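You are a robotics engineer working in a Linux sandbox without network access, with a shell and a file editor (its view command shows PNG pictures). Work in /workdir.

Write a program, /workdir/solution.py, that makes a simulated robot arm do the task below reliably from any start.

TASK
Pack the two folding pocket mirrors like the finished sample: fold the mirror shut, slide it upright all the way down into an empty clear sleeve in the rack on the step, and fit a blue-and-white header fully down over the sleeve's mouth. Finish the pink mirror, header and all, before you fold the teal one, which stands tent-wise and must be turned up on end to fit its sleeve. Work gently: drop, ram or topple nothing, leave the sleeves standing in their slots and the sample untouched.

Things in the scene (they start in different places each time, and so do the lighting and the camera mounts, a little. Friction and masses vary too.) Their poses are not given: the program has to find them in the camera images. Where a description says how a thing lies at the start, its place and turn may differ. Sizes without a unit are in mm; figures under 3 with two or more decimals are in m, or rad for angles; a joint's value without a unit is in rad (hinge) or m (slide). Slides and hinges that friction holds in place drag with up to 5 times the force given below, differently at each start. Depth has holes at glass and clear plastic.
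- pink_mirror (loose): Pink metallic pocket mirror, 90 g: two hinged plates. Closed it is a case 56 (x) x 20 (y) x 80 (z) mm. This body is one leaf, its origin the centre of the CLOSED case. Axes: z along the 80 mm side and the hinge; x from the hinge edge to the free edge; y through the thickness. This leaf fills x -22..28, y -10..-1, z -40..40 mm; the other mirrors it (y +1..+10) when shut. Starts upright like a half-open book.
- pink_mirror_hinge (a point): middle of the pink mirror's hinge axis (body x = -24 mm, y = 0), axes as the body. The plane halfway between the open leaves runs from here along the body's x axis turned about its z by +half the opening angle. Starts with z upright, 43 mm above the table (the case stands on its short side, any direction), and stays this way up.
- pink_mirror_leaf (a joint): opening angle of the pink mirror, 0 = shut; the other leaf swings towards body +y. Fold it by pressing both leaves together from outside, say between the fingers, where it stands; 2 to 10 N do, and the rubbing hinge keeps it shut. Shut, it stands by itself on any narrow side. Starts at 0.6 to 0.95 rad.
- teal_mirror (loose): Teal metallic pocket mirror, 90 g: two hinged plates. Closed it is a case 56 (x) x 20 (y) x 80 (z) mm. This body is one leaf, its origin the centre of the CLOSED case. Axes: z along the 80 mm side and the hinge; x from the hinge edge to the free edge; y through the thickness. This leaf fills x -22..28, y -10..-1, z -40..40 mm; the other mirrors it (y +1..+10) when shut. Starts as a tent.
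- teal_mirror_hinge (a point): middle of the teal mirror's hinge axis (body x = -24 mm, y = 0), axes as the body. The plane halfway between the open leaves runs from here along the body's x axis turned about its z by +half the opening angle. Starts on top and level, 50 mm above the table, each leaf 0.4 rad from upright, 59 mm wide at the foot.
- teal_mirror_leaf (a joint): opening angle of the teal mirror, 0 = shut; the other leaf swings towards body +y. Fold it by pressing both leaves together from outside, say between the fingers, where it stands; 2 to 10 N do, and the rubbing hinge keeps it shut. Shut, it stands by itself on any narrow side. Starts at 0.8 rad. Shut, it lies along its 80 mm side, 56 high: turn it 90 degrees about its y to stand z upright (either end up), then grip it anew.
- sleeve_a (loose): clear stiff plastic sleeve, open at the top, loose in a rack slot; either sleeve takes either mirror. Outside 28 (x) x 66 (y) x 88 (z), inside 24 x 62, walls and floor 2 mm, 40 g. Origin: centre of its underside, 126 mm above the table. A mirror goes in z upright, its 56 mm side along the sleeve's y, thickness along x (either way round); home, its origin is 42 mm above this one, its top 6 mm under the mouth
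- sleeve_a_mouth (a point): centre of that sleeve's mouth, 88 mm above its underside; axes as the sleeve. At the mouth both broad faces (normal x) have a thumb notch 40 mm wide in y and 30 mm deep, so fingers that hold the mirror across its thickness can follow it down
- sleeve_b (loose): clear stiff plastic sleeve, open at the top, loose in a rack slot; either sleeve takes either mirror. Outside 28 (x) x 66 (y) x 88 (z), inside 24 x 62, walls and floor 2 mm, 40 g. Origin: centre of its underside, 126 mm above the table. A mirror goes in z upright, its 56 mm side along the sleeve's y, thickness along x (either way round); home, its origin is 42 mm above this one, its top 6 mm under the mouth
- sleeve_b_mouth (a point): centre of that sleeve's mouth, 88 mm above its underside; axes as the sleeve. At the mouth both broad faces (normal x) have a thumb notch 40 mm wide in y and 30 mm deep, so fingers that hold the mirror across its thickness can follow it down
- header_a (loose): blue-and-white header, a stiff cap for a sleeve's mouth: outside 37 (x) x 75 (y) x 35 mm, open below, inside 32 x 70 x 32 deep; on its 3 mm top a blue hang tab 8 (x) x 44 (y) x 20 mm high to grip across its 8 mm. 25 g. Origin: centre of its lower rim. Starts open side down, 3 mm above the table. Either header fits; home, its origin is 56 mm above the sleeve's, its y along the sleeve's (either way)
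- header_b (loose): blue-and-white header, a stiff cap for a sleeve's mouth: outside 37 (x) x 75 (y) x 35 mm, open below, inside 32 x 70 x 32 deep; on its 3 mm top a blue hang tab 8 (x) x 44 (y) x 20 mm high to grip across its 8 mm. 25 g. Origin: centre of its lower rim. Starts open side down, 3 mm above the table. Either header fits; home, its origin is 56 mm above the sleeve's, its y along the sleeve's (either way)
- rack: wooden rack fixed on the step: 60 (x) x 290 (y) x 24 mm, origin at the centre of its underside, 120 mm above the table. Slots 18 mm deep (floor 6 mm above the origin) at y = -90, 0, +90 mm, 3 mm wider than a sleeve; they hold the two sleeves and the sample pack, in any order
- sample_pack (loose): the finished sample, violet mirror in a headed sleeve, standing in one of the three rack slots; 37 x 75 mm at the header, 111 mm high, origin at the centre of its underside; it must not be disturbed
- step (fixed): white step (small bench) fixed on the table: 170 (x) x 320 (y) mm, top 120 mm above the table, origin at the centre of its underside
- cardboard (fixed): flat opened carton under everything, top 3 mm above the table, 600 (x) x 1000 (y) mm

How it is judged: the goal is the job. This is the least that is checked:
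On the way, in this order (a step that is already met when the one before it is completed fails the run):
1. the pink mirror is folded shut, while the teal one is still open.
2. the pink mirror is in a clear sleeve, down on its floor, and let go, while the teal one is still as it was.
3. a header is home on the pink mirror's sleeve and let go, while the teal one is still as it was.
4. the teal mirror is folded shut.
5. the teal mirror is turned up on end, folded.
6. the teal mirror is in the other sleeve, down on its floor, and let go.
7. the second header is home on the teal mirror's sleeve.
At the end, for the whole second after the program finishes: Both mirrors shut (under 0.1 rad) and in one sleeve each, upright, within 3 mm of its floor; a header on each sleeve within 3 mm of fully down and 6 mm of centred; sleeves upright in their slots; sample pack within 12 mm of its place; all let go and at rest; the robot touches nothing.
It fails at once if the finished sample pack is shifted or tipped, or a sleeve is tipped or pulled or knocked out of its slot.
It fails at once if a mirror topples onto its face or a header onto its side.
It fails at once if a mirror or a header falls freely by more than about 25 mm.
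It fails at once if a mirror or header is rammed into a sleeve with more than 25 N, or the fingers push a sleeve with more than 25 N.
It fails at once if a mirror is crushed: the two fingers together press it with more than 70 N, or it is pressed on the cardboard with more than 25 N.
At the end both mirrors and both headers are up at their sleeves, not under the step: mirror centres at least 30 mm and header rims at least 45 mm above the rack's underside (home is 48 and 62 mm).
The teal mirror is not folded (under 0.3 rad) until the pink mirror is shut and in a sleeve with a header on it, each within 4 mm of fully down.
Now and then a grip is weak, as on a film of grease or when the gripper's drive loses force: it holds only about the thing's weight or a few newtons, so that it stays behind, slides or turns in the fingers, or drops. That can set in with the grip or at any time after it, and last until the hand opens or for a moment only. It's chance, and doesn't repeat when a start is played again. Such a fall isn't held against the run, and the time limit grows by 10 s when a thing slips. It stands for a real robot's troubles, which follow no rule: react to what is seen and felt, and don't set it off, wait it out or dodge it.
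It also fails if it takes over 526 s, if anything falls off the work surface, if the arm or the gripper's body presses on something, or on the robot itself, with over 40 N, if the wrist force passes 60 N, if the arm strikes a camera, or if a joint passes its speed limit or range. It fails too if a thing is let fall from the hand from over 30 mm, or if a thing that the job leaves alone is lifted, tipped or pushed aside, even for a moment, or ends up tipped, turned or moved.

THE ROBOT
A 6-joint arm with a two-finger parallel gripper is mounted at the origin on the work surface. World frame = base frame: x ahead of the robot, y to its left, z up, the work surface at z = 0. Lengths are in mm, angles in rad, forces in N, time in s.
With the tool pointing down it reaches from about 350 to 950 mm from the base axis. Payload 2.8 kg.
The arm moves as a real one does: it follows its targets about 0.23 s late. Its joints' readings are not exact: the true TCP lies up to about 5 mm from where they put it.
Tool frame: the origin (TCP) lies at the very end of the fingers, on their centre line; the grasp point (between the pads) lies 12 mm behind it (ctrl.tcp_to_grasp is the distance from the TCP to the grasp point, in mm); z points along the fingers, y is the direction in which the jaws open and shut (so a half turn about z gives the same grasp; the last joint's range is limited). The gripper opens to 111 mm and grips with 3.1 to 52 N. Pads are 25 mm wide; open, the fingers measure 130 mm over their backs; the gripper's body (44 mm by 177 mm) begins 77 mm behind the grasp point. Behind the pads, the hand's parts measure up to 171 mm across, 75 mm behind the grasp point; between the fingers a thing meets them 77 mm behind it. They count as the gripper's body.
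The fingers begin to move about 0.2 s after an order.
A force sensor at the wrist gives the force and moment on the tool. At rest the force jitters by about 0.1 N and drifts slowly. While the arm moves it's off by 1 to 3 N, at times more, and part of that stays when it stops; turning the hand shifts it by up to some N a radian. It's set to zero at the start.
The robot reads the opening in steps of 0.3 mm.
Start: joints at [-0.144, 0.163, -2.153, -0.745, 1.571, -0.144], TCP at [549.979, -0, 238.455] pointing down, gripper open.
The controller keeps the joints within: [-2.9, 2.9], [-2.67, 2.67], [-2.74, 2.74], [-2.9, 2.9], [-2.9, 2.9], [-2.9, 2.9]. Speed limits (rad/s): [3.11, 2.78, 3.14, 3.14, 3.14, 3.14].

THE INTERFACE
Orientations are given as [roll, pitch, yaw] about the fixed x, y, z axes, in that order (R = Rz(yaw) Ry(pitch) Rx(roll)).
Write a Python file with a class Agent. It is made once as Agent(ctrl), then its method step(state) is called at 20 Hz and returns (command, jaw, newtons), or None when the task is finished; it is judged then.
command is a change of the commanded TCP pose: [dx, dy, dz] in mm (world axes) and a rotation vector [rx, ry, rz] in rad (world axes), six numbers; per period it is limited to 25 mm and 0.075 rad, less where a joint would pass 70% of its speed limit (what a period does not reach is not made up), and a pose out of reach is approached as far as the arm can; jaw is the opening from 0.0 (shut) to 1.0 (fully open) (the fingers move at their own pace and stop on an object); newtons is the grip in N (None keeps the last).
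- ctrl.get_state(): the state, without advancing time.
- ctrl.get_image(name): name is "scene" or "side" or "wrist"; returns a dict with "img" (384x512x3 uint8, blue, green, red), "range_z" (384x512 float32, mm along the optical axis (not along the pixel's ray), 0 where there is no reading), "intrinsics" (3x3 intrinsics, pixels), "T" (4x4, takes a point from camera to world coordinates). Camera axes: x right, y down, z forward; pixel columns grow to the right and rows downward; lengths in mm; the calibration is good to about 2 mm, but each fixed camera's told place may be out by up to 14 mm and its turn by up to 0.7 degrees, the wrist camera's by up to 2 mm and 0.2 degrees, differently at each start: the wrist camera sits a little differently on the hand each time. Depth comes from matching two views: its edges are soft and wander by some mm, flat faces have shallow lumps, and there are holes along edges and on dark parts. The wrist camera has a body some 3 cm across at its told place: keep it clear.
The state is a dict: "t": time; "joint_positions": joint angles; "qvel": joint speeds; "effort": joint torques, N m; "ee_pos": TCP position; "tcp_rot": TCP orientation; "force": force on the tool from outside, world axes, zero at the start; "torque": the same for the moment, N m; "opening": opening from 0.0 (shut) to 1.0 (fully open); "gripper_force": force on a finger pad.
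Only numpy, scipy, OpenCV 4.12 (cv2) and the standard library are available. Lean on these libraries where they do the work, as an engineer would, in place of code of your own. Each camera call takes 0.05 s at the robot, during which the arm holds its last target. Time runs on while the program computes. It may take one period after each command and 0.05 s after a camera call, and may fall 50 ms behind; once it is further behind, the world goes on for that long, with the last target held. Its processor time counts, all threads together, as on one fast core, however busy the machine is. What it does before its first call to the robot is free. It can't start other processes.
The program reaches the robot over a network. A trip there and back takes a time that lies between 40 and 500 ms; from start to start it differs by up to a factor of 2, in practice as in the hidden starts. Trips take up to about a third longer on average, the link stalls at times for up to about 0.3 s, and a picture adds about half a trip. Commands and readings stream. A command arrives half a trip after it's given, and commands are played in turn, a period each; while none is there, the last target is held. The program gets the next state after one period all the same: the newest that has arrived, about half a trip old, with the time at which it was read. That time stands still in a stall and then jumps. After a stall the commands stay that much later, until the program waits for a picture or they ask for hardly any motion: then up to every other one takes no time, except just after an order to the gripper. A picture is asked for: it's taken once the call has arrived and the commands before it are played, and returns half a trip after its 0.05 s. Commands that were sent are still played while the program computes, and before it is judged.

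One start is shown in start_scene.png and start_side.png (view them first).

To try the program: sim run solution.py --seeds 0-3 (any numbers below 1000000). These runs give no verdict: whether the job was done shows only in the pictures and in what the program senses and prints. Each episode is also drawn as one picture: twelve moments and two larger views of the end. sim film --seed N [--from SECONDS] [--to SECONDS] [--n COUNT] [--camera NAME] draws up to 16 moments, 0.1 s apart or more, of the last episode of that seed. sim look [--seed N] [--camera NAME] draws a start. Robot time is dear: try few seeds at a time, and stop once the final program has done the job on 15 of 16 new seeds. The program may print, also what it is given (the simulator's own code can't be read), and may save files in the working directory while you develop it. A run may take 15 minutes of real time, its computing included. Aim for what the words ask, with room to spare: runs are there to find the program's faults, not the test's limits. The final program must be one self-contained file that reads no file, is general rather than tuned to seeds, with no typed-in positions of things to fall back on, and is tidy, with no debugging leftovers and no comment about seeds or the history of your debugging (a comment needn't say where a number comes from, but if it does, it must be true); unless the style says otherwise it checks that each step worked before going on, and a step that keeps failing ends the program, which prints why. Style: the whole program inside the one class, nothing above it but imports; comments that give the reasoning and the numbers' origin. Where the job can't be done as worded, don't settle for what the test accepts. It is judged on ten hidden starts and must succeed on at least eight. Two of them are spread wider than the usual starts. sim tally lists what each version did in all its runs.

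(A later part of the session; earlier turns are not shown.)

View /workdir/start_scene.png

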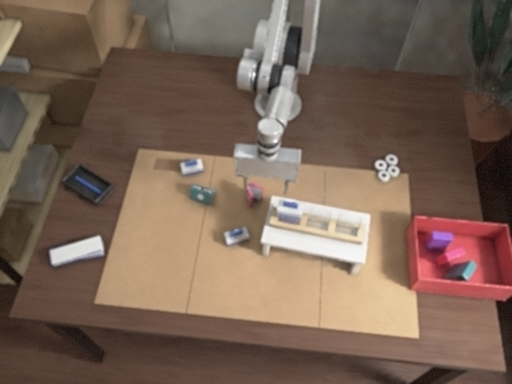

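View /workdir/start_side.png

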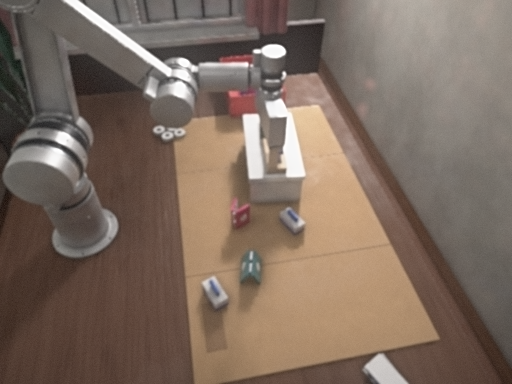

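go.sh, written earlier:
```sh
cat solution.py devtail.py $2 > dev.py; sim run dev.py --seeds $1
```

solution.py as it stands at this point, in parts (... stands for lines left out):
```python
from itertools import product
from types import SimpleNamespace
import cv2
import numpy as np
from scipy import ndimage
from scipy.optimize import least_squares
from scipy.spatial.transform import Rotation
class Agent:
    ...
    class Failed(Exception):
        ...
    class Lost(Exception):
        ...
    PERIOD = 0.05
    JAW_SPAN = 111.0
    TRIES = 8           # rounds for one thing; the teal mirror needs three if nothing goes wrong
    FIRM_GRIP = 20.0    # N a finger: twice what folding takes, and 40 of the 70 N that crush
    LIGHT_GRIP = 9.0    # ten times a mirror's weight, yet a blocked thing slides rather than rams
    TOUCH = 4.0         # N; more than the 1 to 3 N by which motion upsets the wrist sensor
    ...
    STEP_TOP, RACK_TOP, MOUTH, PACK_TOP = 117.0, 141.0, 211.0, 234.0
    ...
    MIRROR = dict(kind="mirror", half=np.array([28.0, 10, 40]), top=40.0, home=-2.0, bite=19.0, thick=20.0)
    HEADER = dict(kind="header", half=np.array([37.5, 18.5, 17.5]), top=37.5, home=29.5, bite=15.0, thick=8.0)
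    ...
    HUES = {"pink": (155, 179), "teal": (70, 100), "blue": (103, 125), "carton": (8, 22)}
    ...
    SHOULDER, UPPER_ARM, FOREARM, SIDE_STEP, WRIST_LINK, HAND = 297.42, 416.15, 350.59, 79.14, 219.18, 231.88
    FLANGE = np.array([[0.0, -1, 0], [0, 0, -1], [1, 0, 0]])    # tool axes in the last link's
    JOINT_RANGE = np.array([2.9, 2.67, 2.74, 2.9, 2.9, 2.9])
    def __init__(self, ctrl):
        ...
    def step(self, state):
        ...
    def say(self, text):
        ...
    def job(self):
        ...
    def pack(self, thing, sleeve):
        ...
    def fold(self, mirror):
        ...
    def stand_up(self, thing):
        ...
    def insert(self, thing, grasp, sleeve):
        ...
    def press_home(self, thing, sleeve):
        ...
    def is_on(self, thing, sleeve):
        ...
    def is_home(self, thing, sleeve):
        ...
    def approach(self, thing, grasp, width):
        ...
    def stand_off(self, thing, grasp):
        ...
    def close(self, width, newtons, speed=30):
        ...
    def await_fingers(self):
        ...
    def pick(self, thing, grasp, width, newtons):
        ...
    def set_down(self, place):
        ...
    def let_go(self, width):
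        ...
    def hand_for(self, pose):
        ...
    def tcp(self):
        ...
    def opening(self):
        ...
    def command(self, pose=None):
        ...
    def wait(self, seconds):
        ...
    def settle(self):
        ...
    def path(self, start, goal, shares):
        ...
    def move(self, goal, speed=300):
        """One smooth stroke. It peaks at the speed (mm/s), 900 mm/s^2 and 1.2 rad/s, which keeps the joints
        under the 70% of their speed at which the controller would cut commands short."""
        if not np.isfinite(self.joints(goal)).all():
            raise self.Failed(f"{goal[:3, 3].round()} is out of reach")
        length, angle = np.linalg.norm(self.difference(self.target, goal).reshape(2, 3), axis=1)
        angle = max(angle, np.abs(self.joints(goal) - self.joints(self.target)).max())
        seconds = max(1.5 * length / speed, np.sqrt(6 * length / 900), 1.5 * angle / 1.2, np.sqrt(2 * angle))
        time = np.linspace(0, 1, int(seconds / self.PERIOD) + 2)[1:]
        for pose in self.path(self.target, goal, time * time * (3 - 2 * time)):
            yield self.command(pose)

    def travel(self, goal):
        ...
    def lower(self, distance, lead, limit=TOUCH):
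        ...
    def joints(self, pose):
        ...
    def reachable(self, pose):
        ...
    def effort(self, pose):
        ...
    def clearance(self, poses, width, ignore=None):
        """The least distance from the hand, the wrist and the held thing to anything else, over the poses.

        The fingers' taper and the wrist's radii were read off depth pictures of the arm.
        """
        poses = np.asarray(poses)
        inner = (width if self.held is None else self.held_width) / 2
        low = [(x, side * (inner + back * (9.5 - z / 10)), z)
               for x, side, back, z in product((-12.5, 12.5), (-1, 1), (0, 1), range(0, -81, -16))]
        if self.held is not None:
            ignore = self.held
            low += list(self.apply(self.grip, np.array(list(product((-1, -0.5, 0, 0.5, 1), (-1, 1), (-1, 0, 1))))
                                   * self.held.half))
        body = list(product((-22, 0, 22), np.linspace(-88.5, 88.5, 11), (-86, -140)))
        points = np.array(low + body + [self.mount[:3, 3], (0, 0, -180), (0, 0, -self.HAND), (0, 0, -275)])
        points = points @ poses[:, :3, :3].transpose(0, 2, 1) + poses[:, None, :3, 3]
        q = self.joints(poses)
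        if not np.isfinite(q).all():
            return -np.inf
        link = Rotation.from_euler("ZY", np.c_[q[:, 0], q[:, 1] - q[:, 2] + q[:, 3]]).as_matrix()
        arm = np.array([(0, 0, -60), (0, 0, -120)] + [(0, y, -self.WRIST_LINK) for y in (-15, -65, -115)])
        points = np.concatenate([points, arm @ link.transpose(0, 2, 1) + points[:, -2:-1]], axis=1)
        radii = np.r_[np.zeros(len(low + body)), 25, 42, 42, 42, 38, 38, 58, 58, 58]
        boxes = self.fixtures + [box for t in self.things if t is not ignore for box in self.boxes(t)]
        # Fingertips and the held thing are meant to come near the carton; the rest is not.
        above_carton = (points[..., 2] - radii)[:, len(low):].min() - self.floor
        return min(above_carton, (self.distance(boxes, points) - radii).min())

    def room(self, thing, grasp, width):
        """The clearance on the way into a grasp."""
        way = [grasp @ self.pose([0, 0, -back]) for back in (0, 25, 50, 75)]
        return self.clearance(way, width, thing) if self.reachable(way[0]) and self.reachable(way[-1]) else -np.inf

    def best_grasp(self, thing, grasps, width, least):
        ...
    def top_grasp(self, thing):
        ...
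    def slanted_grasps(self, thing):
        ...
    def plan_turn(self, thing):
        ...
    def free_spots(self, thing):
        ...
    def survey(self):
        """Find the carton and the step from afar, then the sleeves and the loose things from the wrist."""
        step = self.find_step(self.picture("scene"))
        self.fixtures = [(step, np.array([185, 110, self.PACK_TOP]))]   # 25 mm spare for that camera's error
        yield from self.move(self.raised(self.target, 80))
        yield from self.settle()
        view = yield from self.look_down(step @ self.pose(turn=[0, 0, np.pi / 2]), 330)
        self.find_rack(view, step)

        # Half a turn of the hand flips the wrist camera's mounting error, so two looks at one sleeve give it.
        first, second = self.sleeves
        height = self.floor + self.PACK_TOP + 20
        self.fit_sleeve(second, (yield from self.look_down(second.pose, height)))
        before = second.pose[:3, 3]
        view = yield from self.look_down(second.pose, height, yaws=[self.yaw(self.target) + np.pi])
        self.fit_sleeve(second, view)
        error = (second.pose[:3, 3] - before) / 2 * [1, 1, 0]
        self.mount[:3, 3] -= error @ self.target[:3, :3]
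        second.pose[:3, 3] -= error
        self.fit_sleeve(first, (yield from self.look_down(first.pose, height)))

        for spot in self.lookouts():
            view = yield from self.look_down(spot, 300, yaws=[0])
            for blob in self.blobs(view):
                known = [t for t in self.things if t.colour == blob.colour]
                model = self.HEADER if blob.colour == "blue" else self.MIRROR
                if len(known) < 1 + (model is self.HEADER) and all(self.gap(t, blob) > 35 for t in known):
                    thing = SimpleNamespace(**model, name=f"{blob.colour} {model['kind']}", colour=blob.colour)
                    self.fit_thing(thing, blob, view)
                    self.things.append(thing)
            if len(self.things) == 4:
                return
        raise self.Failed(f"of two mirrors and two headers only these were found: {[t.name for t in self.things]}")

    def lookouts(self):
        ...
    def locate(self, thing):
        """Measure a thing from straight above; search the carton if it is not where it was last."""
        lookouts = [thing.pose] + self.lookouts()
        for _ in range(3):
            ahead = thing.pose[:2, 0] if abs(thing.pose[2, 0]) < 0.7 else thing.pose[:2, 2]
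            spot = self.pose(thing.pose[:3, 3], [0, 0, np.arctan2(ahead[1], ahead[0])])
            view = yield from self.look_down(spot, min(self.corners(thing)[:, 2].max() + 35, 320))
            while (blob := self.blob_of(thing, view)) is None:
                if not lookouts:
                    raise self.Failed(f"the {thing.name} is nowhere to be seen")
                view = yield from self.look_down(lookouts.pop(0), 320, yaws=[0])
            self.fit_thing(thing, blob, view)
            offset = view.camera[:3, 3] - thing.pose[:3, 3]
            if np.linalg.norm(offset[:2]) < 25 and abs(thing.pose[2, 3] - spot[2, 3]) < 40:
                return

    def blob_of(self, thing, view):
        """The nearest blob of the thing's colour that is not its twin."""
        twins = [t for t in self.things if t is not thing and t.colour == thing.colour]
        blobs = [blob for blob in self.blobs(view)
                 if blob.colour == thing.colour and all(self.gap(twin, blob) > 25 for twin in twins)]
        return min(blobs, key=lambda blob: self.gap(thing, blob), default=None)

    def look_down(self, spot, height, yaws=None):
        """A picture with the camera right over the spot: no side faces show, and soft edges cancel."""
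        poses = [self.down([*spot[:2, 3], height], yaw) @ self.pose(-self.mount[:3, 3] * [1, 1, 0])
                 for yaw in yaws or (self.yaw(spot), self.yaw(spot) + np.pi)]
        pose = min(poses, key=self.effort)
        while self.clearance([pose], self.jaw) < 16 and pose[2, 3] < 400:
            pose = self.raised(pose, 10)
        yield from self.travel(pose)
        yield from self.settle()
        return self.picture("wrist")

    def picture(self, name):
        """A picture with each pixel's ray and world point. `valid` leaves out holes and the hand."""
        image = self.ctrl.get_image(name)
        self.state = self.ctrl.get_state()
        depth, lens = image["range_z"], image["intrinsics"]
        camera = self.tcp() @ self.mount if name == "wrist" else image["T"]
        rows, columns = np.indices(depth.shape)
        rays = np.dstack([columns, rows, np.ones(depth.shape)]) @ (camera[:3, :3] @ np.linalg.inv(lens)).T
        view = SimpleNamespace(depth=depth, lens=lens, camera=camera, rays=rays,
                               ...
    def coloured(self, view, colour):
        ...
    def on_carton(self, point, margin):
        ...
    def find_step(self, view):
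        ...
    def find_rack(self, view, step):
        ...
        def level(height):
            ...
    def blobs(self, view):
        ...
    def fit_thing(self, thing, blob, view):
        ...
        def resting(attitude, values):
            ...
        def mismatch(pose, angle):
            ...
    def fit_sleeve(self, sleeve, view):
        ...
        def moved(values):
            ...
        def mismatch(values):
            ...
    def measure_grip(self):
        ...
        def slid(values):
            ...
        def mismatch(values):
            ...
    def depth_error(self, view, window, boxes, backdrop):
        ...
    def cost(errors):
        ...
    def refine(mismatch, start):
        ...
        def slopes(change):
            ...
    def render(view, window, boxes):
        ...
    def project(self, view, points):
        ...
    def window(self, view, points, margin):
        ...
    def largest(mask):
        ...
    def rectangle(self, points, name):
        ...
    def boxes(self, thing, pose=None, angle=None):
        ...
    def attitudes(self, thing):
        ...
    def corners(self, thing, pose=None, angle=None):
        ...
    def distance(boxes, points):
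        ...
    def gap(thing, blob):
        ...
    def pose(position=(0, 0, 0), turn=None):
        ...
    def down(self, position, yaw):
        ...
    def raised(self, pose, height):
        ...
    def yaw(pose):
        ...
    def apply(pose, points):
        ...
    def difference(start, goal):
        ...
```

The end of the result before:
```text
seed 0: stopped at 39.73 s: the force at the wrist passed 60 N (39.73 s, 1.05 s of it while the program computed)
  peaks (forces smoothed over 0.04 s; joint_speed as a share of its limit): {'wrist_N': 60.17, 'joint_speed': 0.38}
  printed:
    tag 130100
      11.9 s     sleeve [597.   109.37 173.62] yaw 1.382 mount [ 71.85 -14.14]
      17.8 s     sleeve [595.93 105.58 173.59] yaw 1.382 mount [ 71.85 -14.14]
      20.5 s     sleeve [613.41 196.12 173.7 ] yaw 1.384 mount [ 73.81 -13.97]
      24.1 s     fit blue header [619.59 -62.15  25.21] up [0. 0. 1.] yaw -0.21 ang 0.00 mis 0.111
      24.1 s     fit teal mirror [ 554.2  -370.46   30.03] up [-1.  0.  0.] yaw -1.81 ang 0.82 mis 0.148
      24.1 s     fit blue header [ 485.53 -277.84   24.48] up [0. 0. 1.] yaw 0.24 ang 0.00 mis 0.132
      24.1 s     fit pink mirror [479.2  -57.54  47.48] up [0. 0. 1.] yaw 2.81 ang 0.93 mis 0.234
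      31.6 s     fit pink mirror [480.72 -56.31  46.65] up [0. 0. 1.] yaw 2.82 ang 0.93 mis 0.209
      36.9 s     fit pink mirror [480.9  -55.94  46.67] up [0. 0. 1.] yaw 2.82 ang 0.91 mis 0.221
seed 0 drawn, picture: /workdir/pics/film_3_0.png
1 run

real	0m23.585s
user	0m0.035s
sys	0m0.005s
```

```bash
cd /workdir; python3 show.py 130100; python3 -c "
import numpy as np;np.set_printoptions(precision=1,suppress=True,linewidth=170);print(np.load('d/130100_log.npy')[300::12,:12])"
```

View /workdir/pics/film_3_0.png

View /workdir/m.png

```text
[[  18.9  605.3   77.2  263.1  611.5  122.2  260.6   -1.3    1.3   -0.8  111.     0. ]
 [  19.5  611.5  121.4  260.9  611.5  122.2  260.6   -0.8   -0.4   -0.2  111.     0. ]
 [  20.8  611.5  122.2  260.6  599.2   88.3  264.7   -0.6   -0.2    0.1  111.     0. ]
 [  21.4  603.9  102.1  261.   544.8  -61.9  282.8   -1.4    0.5   -0.2  111.     0. ]
 [  22.   558.1  -31.8  280.   497.5 -192.3  298.6   -1.2   -0.     0.7  111.     0. ]
 [  22.6  506.6 -172.1  296.3  493.2 -204.1  300.    -1.1    0.3    1.2  111.     0. ]
 [  23.2  493.1 -203.3  299.3  493.2 -204.1  300.    -0.3    0.2   -0.2  111.     0. ]
 [  25.1  493.2 -204.1  300.   495.4 -199.4  293.7   -0.     0.1   -0.1  111.     0. ]
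 [  25.8  495.  -204.9  301.6  504.9 -177.9  265.7   -0.6    0.1    1.4  111.     0. ]
 [  26.4  503.5 -186.3  276.9  519.  -146.2  224.3   -0.    -1.1    0.1  111.     0. ]
 [  26.9  516.9 -158.1  239.5  534.  -112.2  180.    -0.7    0.9   -0.4  111.     0. ]
 [  27.5  530.2 -129.7  202.3  546.6  -83.8  142.9    0.1   -0.6    0.7  111.     0. ]
 [  28.1  544.1  -99.6  162.6  553.3  -68.8  123.4    0.4   -0.3   -1.5  111.     0. ]
 [  28.8  555.1  -51.9  129.7  553.6  -68.1  122.5   -2.1   -1.4    0.6  111.     0. ]
 [  29.3  564.   -21.3  122.9  553.6  -68.1  122.5   -3.4   -6.1    2.8  111.     3. ]
 [  29.9  564.1  -21.2  122.9  553.6  -68.1  122.5   -4.3   -7.     3.4  111.     3.5]
 [  30.6  564.1  -21.2  122.9  553.6  -68.1  122.5   -4.3   -7.2    3.5  111.     3.5]
 [  32.   564.1  -21.2  122.9  564.1  -21.2  148.9   -4.2   -7.     3.5  111.     3.5]
 [  32.6  563.9  -20.3  135.2  561.2  -36.1  181.6   -0.1   -1.     0.1  111.     0. ]
 [  33.2  564.1  -19.   179.5  555.2  -66.3  168.1    0.2   -0.6    0.1  111.     0. ]
 [  33.8  566.6  -15.6  181.8  555.2  -66.3  121.6    0.8   -1.5    2.   111.     0. ]
 [  34.4  563.8  -15.1  124.   555.2  -66.3  121.6   -3.4   -1.9    6.3  111.     3.8]
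 [  35.   564.6  -15.1  123.9  555.2  -66.3  121.6  -12.    -1.2   13.3  111.     6.5]
 [  35.6  564.6  -15.1  123.9  555.2  -66.3  121.6  -12.1   -1.2   13.3  111.     6.5]
 [  36.2  564.6  -15.1  123.9  555.2  -66.3  121.6  -12.    -1.1   13.4  111.     6.5]]
```

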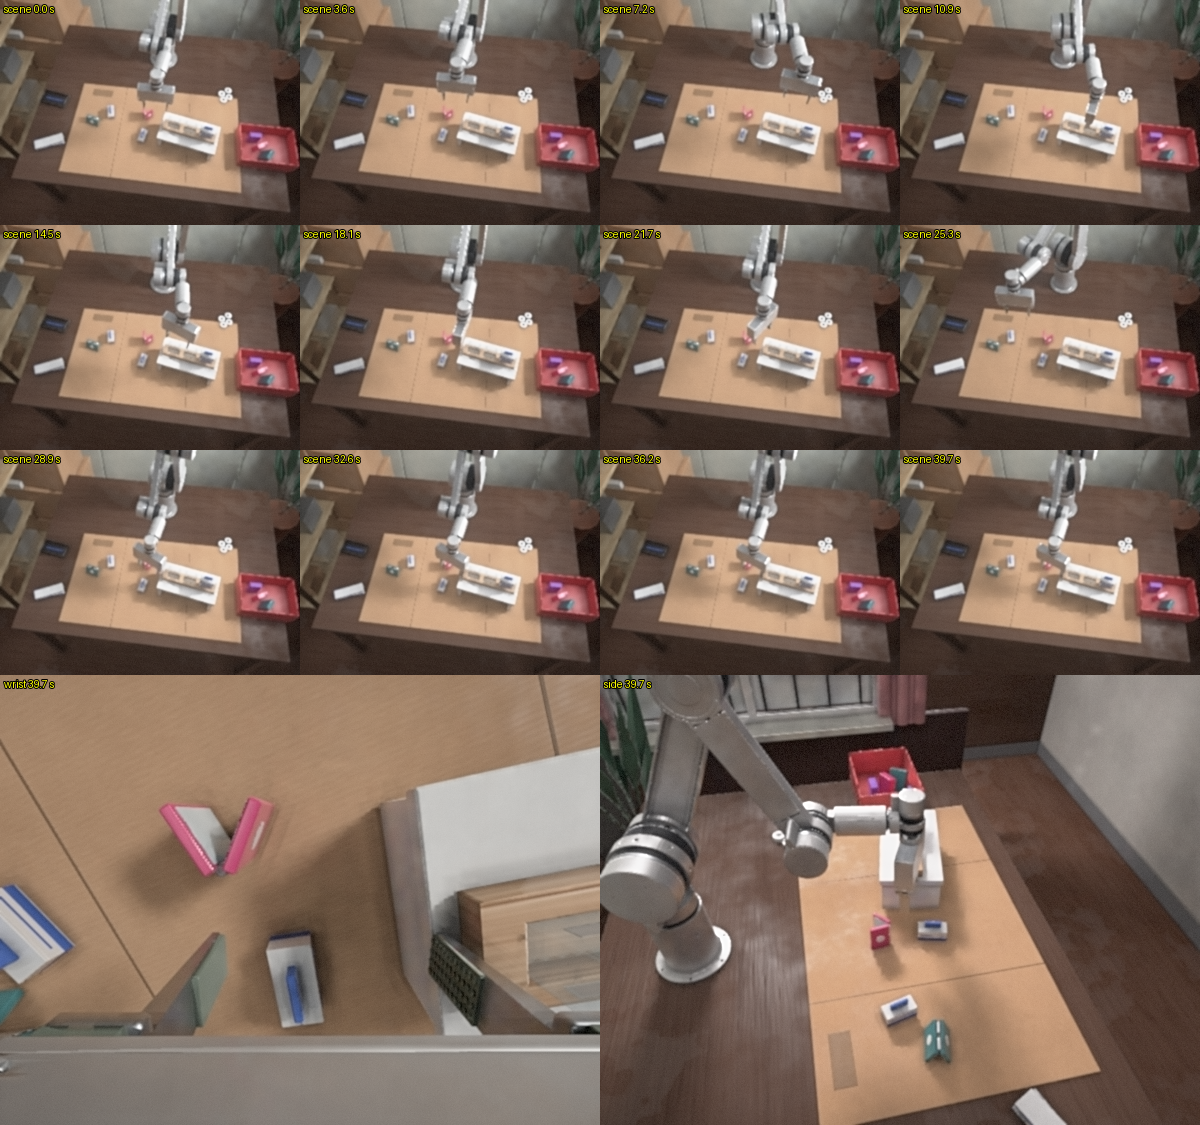

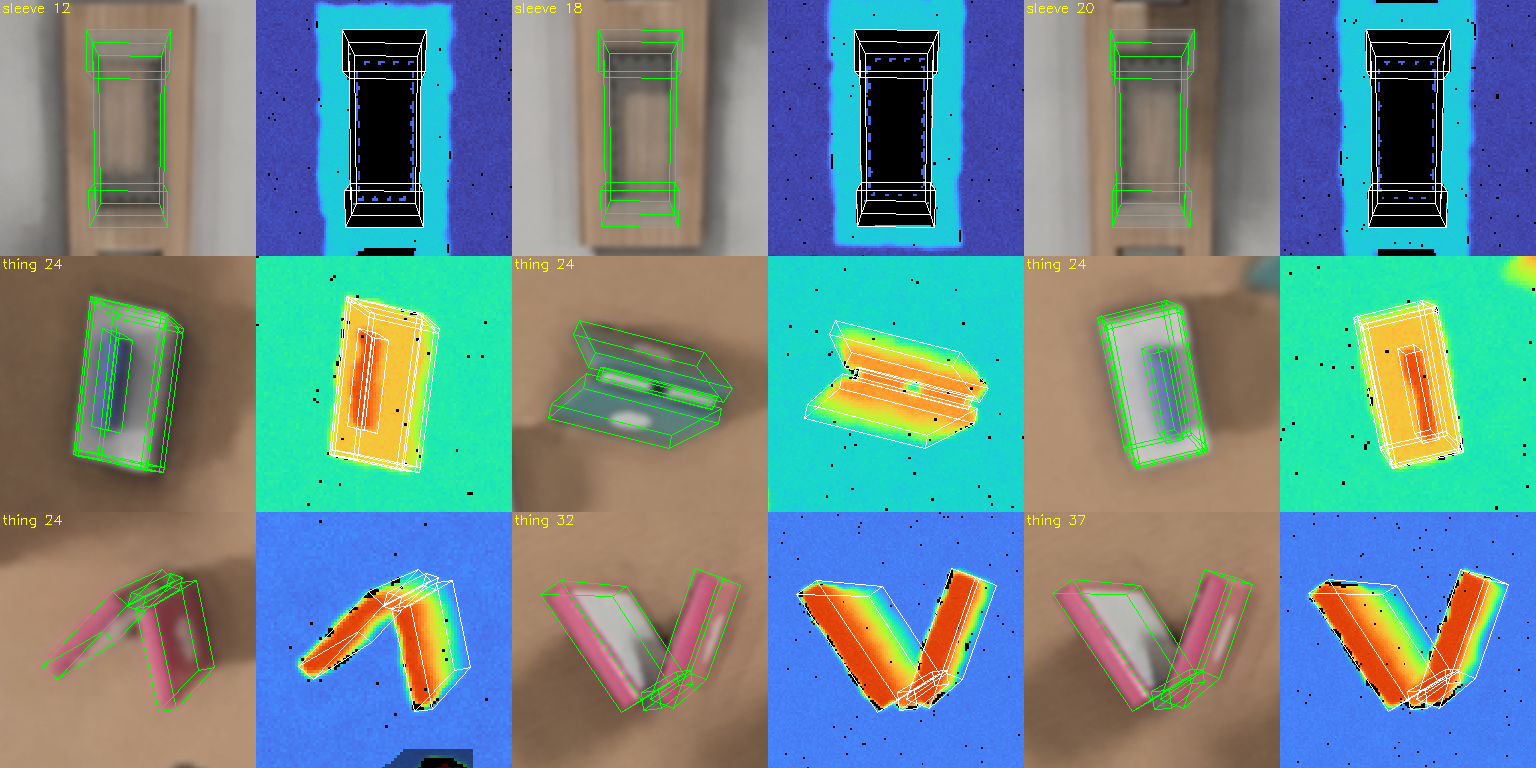

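```bash
cd /workdir; cat > ed.py <<'E'
def rep(*pairs):
    s=open('solution.py').read()
    for a,b in zip(pairs[::2],pairs[1::2]):
        assert s.count(a)==1,(s.count(a),a); s=s.replace(a,b)
    open('solution.py','w').write(s)
def fn(name,new):
    import re
    s=open('solution.py').read(); i=s.index(f'    def {name}(self'); j=re.compile(r'\n\n    (def |@|# ---)').search(s,i).start()
    open('solution.py','w').write(s[:i]+new.strip('\n')+s[j:])
E
python3 - <<'E'
from ed import *
fn('reachable','''
    def reachable(self, poses, margin=0.06):
        """Every joint is the margin inside its range, and neither elbow nor wrist is nearly stretched."""
        q = self.joints(poses).reshape(-1, 6)
        return bool((np.abs(q) < self.JOINT_RANGE - margin).all() and q[:, 2].max() < -0.5
                    and np.sin(q[:, 4]).min() > 0.35)
''')
fn('look_down','''
    def look_down(self, spot, height, yaws=None):
        """A picture with the camera right over the spot: no side faces show, and soft edges cancel."""
        yaws = yaws or self.yaw(spot) + np.arange(4) * np.pi / 2
        for level in np.arange(height, 420, 10):
            poses = [self.down([*spot[:2, 3], level], yaw) @ self.pose(-self.mount[:3, 3] * [1, 1, 0]) for yaw in yaws]
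            poses = [pose for pose in poses if self.reachable(pose) and self.clearance([pose], self.jaw) >= 16]
            if poses:
                # A hand in line with the spot saves a quarter turn before the grip.
                yield from self.travel(min(poses, key=lambda pose: self.effort(pose)
                                           + 2 * abs(pose[:3, 1] @ spot[:3, 0])))
                yield from self.settle()
                return self.picture("wrist")
        raise self.Failed(f"the camera cannot be brought over {spot[:2, 3].round()}")
''')
rep('''        if not np.isfinite(self.joints(goal)).all():
''','''        if not self.reachable(goal, margin=0):
''','''        q = self.joints(poses)
        if not np.isfinite(q).all():
            return -np.inf
''','''        q = self.joints(poses)
''','''        poses = np.asarray(poses)
''','''        poses = np.asarray(poses)
        if not self.reachable(poses, margin=0.02):
            return -np.inf
''','''if self.reachable(way[0]) and self.reachable(way[-1]) else''','''if self.reachable(way) else''',
'''        self.fit_sleeve(second, (yield from self.look_down(second.pose, height)))
''','''        self.fit_sleeve(second, (yield from self.look_down(second.pose, height, yaws=[self.yaw(second.pose)])))
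''','300, yaws=[0])','300)','''self.look_down(lookouts.pop(0), 320, yaws=[0])''','self.look_down(lookouts.pop(0), 320)',
'lookouts = [thing.pose] +','lookouts = [self.pose(thing.pose[:3, 3])] +')
E
time sh go.sh 0; python3 show.py 130100 25 999
```

```text
seed 0: ran (147.01 s, 1.77 s of it while the program computed)
  peaks (forces smoothed over 0.04 s; joint_speed as a share of its limit): {'wrist_N': 6.23, 'joint_speed': 0.38}
  printed:
    tag 130100
      12.4 s     sleeve [596.04 105.96 173.59] yaw 1.389 mount [ 71.85 -14.14]
      18.3 s     sleeve [596.86 109.58 173.63] yaw 1.393 mount [ 71.85 -14.14]
      20.9 s     sleeve [613.52 196.35 173.73] yaw 1.385 mount [ 73.71 -14.07]
      25.0 s     fit pink mirror [480.97 -59.2   46.07] up [0. 0. 1.] yaw 2.82 ang 0.91 mis 0.150
      25.0 s     fit blue header [ 486.58 -279.93   24.94] up [0. 0. 1.] yaw 0.25 ang 0.00 mis 0.172
      25.0 s     fit teal mirror [ 554.97 -372.68   32.27] up [-1.  0.  0.] yaw -1.80 ang 0.76 mis 0.139
      25.0 s     fit blue header [620.46 -64.63  24.43] up [0. 0. 1.] yaw 2.90 ang 0.00 mis 0.108
      31.2 s     fit pink mirror [480.06 -56.65  46.27] up [0. 0. 1.] yaw 2.82 ang 0.94 mis 0.233
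      31.2 s  folding the pink mirror, open by 0.94 rad
      38.6 s  pressed to 19.4 mm
      43.5 s     fit pink mirror [490.15 -59.8   46.28] up [0. 0. 1.] yaw 2.80 ang 0.00 mis 0.405
      43.5 s  taking the pink mirror to its sleeve
      51.1 s     grip dx -0.17 dz -0.02 pitch -0.001 mis 0.180 open 19.9 F 9.0
      57.4 s     grip dx 0.59 dz 0.73 pitch 0.006 mis 0.368 open 19.9 F 9.0
      63.0 s     lower 7.0 short 0.0 Fspan [1.68 0.95 1.55]
      68.0 s     lower 79.0 short 0.0 Fspan [1.09 1.34 1.27]
      72.2 s     lower 4.0 short 0.6 Fspan [2.12 1.53 4.85]
      77.3 s     sleeve [613.39 196.33 173.8 ] yaw 1.389 mount [ 73.71 -14.07]
      77.3 s  the pink mirror is -0.2 mm above home
      83.0 s     fit blue header [ 485.06 -279.32   24.01] up [0. 0. 1.] yaw -2.89 ang 0.00 mis 0.119
      83.0 s  taking the blue header to its sleeve
      90.7 s     grip dx 0.29 dz 0.04 pitch 0.004 mis 0.138 open 7.9 F 9.0
      97.3 s     grip dx 0.43 dz -0.30 pitch -0.000 mis 0.369 open 7.9 F 9.0
     105.2 s     lower 7.0 short 0.0 Fspan [1.5  1.43 1.36]
     110.7 s     lower 25.0 short 0.0 Fspan [0.69 0.97 0.84]
     115.5 s     lower 4.0 short 2.2 Fspan [1.2  0.88 4.55]
     122.1 s  the blue header is -3.4 mm above home
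     145.5 s  giving up: the blue header is nowhere to be seen
seed 0 drawn, picture: /workdir/pics/film_4_0.png
1 run

real	1m13.830s
user	0m0.029s
sys	0m0.005s
```

View /workdir/m.png

```bash
cd /workdir; python3 -c "
import numpy as np;np.set_printoptions(precision=1,suppress=True,linewidth=170);L=np.load('d/130100_log.npy');t=L[:,0]
for a,b,k in((35,40,4),(70.5,74,3),(113,117,2)):print(L[(t>a)&(t<b)][::k][:,[0,3,6,7,8,9,10,11,12]])"; sim film --seed 0 --from 100 --to 122 --n 12 --camera side
```

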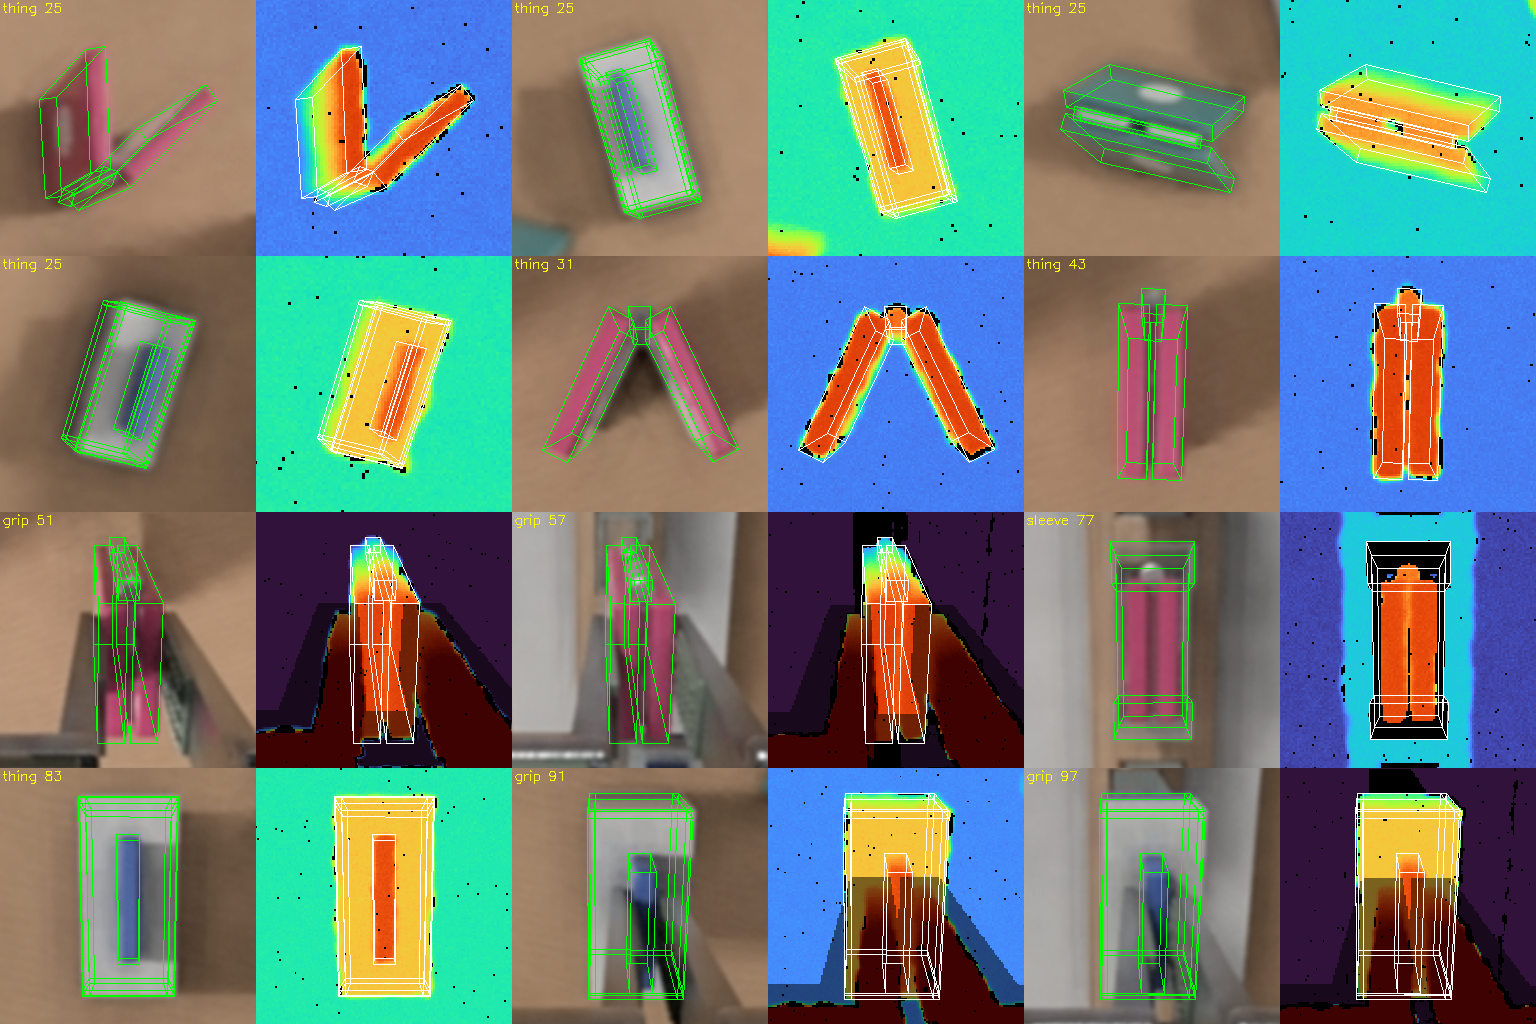

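```text
[[35.  48.3 48.3  0.2 -0.1  0.1 77.5  0.  63.2]
 [35.2 48.3 48.3  0.3  0.1  0.3 73.2  0.  59.2]
 [35.4 48.3 48.3  0.2 -0.1  0.2 69.4  0.  55.2]
 [35.6 48.3 48.3  0.2  0.   0.2 65.6  0.1 51.2]
 [35.8 48.3 48.3  0.1  0.2  0.3 61.7  1.7 47.2]
 [36.  48.3 48.3 -0.1 -0.1  0.4 57.4  1.7 43.2]
 [36.2 48.3 48.3 -0.  -0.1  0.4 53.8  1.6 39.2]
 [36.4 48.3 48.3 -0.1  0.1  0.3 49.5  1.6 35.2]
 [36.6 48.3 48.3 -0.1 -0.   0.2 45.4  1.6 31.2]
 [36.8 48.3 48.3  0.  -0.   0.3 41.6  1.5 27.2]
 [37.  48.3 48.3  0.   0.1  0.3 37.2  1.5 23.2]
 [37.2 48.3 48.3  0.  -0.   0.3 33.4  1.5 19.2]
 [37.4 48.3 48.3 -0.   0.   0.4 29.6  1.5 15.2]
 [38.3 48.3 48.3 -0.3 -0.4  1.4 19.4 20.   0. ]
 [38.5 48.3 48.3 -0.3 -0.4  1.4 19.4 20.   0. ]
 [38.7 48.3 48.3 -0.4 -0.3  1.5 19.4 20.  23.4]
 [38.9 48.3 48.3 -0.3 -0.3  1.4 19.4 20.  29.4]
 [39.1 48.3 48.3 -0.3 -0.4  1.3 19.4 20.  35.4]
 [40.  48.3 48.3  0.1  0.   0.2 35.5  0.  35.4]]
[[ 70.5 194.9 194.2  -0.5  -0.1  -0.6  19.9   9.    0. ]
 [ 70.7 194.9 193.8  -0.7  -0.1  -0.6  19.9   9.    0. ]
 [ 70.8 194.9 193.4  -0.6  -0.1  -0.6  19.9   9.    0. ]
 [ 70.9 194.9 193.4  -0.5  -0.3  -0.7  19.9   9.    0. ]
 [ 71.1 194.6 193.1  -0.6  -0.1  -0.6  19.9   9.    0. ]
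 [ 71.2 194.4 192.9  -0.6  -0.2  -0.7  19.9   9.    0. ]
 [ 71.4 193.4 192.5  -0.4  -0.1  -0.6  19.9   9.    0. ]
 [ 71.6 193.3 192.4  -0.5  -0.3  -0.6  19.9   9.    0. ]
 [ 71.7 193.2 192.4  -0.5  -0.3  -0.7  19.9   9.    0. ]
 [ 71.9 193.1 192.4  -0.9  -0.5   0.1  19.9   9.    0. ]
 [ 72.  193.1 192.4  -1.7  -0.8   1.8  19.9   9.    0. ]
 [ 72.2 193.1 193.4  -2.5  -1.2   3.7  19.9   9.    0. ]
 [ 72.3 193.1 193.4  -2.9  -1.3   5.1  19.9   9.   22.4]
 [ 72.5 193.1 193.4  -3.1  -1.5   5.9  19.9   9.   26.9]
 [ 72.6 193.1 193.4  -3.2  -1.5   5.7  19.9   9.   31.4]
 [ 72.8 193.1 193.4  -3.1  -1.5   5.7  19.9   9.   35.9]
 [ 73.6 192.7 193.4  -0.4  -0.3   0.1  37.2   0.   37.4]
 [ 73.8 192.3 193.4  -0.6   0.1   0.1  37.5   0.   37.4]
 [ 73.9 192.2 193.4  -0.4  -0.2   0.2  37.5   0.   37.4]]
[[113.  227.9 228.3  -0.5  -0.2   0.    7.9   9.    0. ]
 [113.2 227.9 228.3  -0.6  -0.1   0.1   7.9   9.    0. ]
 [113.2 227.9 227.7  -0.6  -0.2   0.    7.9   9.    0. ]
 [113.3 227.9 227.4  -0.6  -0.1   0.    7.9   9.    0. ]
 [113.5 227.9 227.2  -0.6  -0.1  -0.1   7.9   9.    0. ]
 [113.5 227.9 226.9  -0.6  -0.2  -0.    7.9   9.    0. ]
 [113.7 227.9 226.7  -0.6  -0.2   0.1   7.9   9.    0. ]
 [113.8 227.9 226.4  -0.7  -0.2   0.    7.9   9.    0. ]
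 [113.8 227.9 226.4  -0.6  -0.2   0.1   7.9   9.    0. ]
 [114.  227.9 226.4  -0.6  -0.2  -0.    7.9   9.    0. ]
 [114.  228.3 226.4  -0.5  -0.    0.1   7.9   9.    0. ]
 [114.2 227.9 226.4  -0.5  -0.1   0.3   7.9   9.    0. ]
 [114.3 227.7 226.2  -0.6  -0.2   0.1   7.9   9.    0. ]
 [114.3 227.2 226.   -0.5  -0.4   0.    7.9   9.    0. ]
 [114.4 226.8 225.7  -0.6  -0.2  -0.    7.9   9.    0. ]
 [114.5 226.8 225.5  -0.7  -0.    0.    7.9   9.    0. ]
 [114.7 226.8 225.3  -0.2  -0.2  -0.1   7.9   9.    0. ]
 [114.8 226.8 225.3  -0.5  -0.2  -0.1   7.9   9.    0. ]
 [114.8 226.9 225.3  -0.6  -0.2  -0.1   7.9   9.    0. ]
 [114.9 227.  225.3  -0.6  -0.1  -0.    7.9   9.    0. ]
 [115.  226.8 225.3  -0.5  -0.2   0.    7.9   9.    0. ]
 [115.1 226.5 225.1  -0.7  -0.   -0.3   7.9   9.    0. ]
 [115.2 226.6 225.1  -0.5  -0.1   0.3   7.9   9.    0. ]
 [115.3 226.1 224.8  -1.   -0.3   1.7   7.9   9.    0. ]
 [115.5 226.1 226.4  -1.5  -0.9   4.2   7.9   9.    7.4]
 [115.6 226.1 226.4  -1.5  -0.8   4.4   7.9   9.   10.4]
 [115.6 226.1 226.4  -1.4  -0.8   4.3   7.9   9.   13.4]
 [115.7 226.1 226.4  -1.5  -0.9   4.3   7.9   9.   16.4]
 [115.8 226.1 226.4  -1.5  -0.8   4.2   7.9   9.   19.4]
 [115.9 226.1 226.4  -1.5  -0.8   4.3   7.9   9.   22.4]
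 [116.  226.1 226.4  -1.6  -0.8   4.2   7.9   9.   25.4]]
picture: /workdir/pics/part_0_0.png
```

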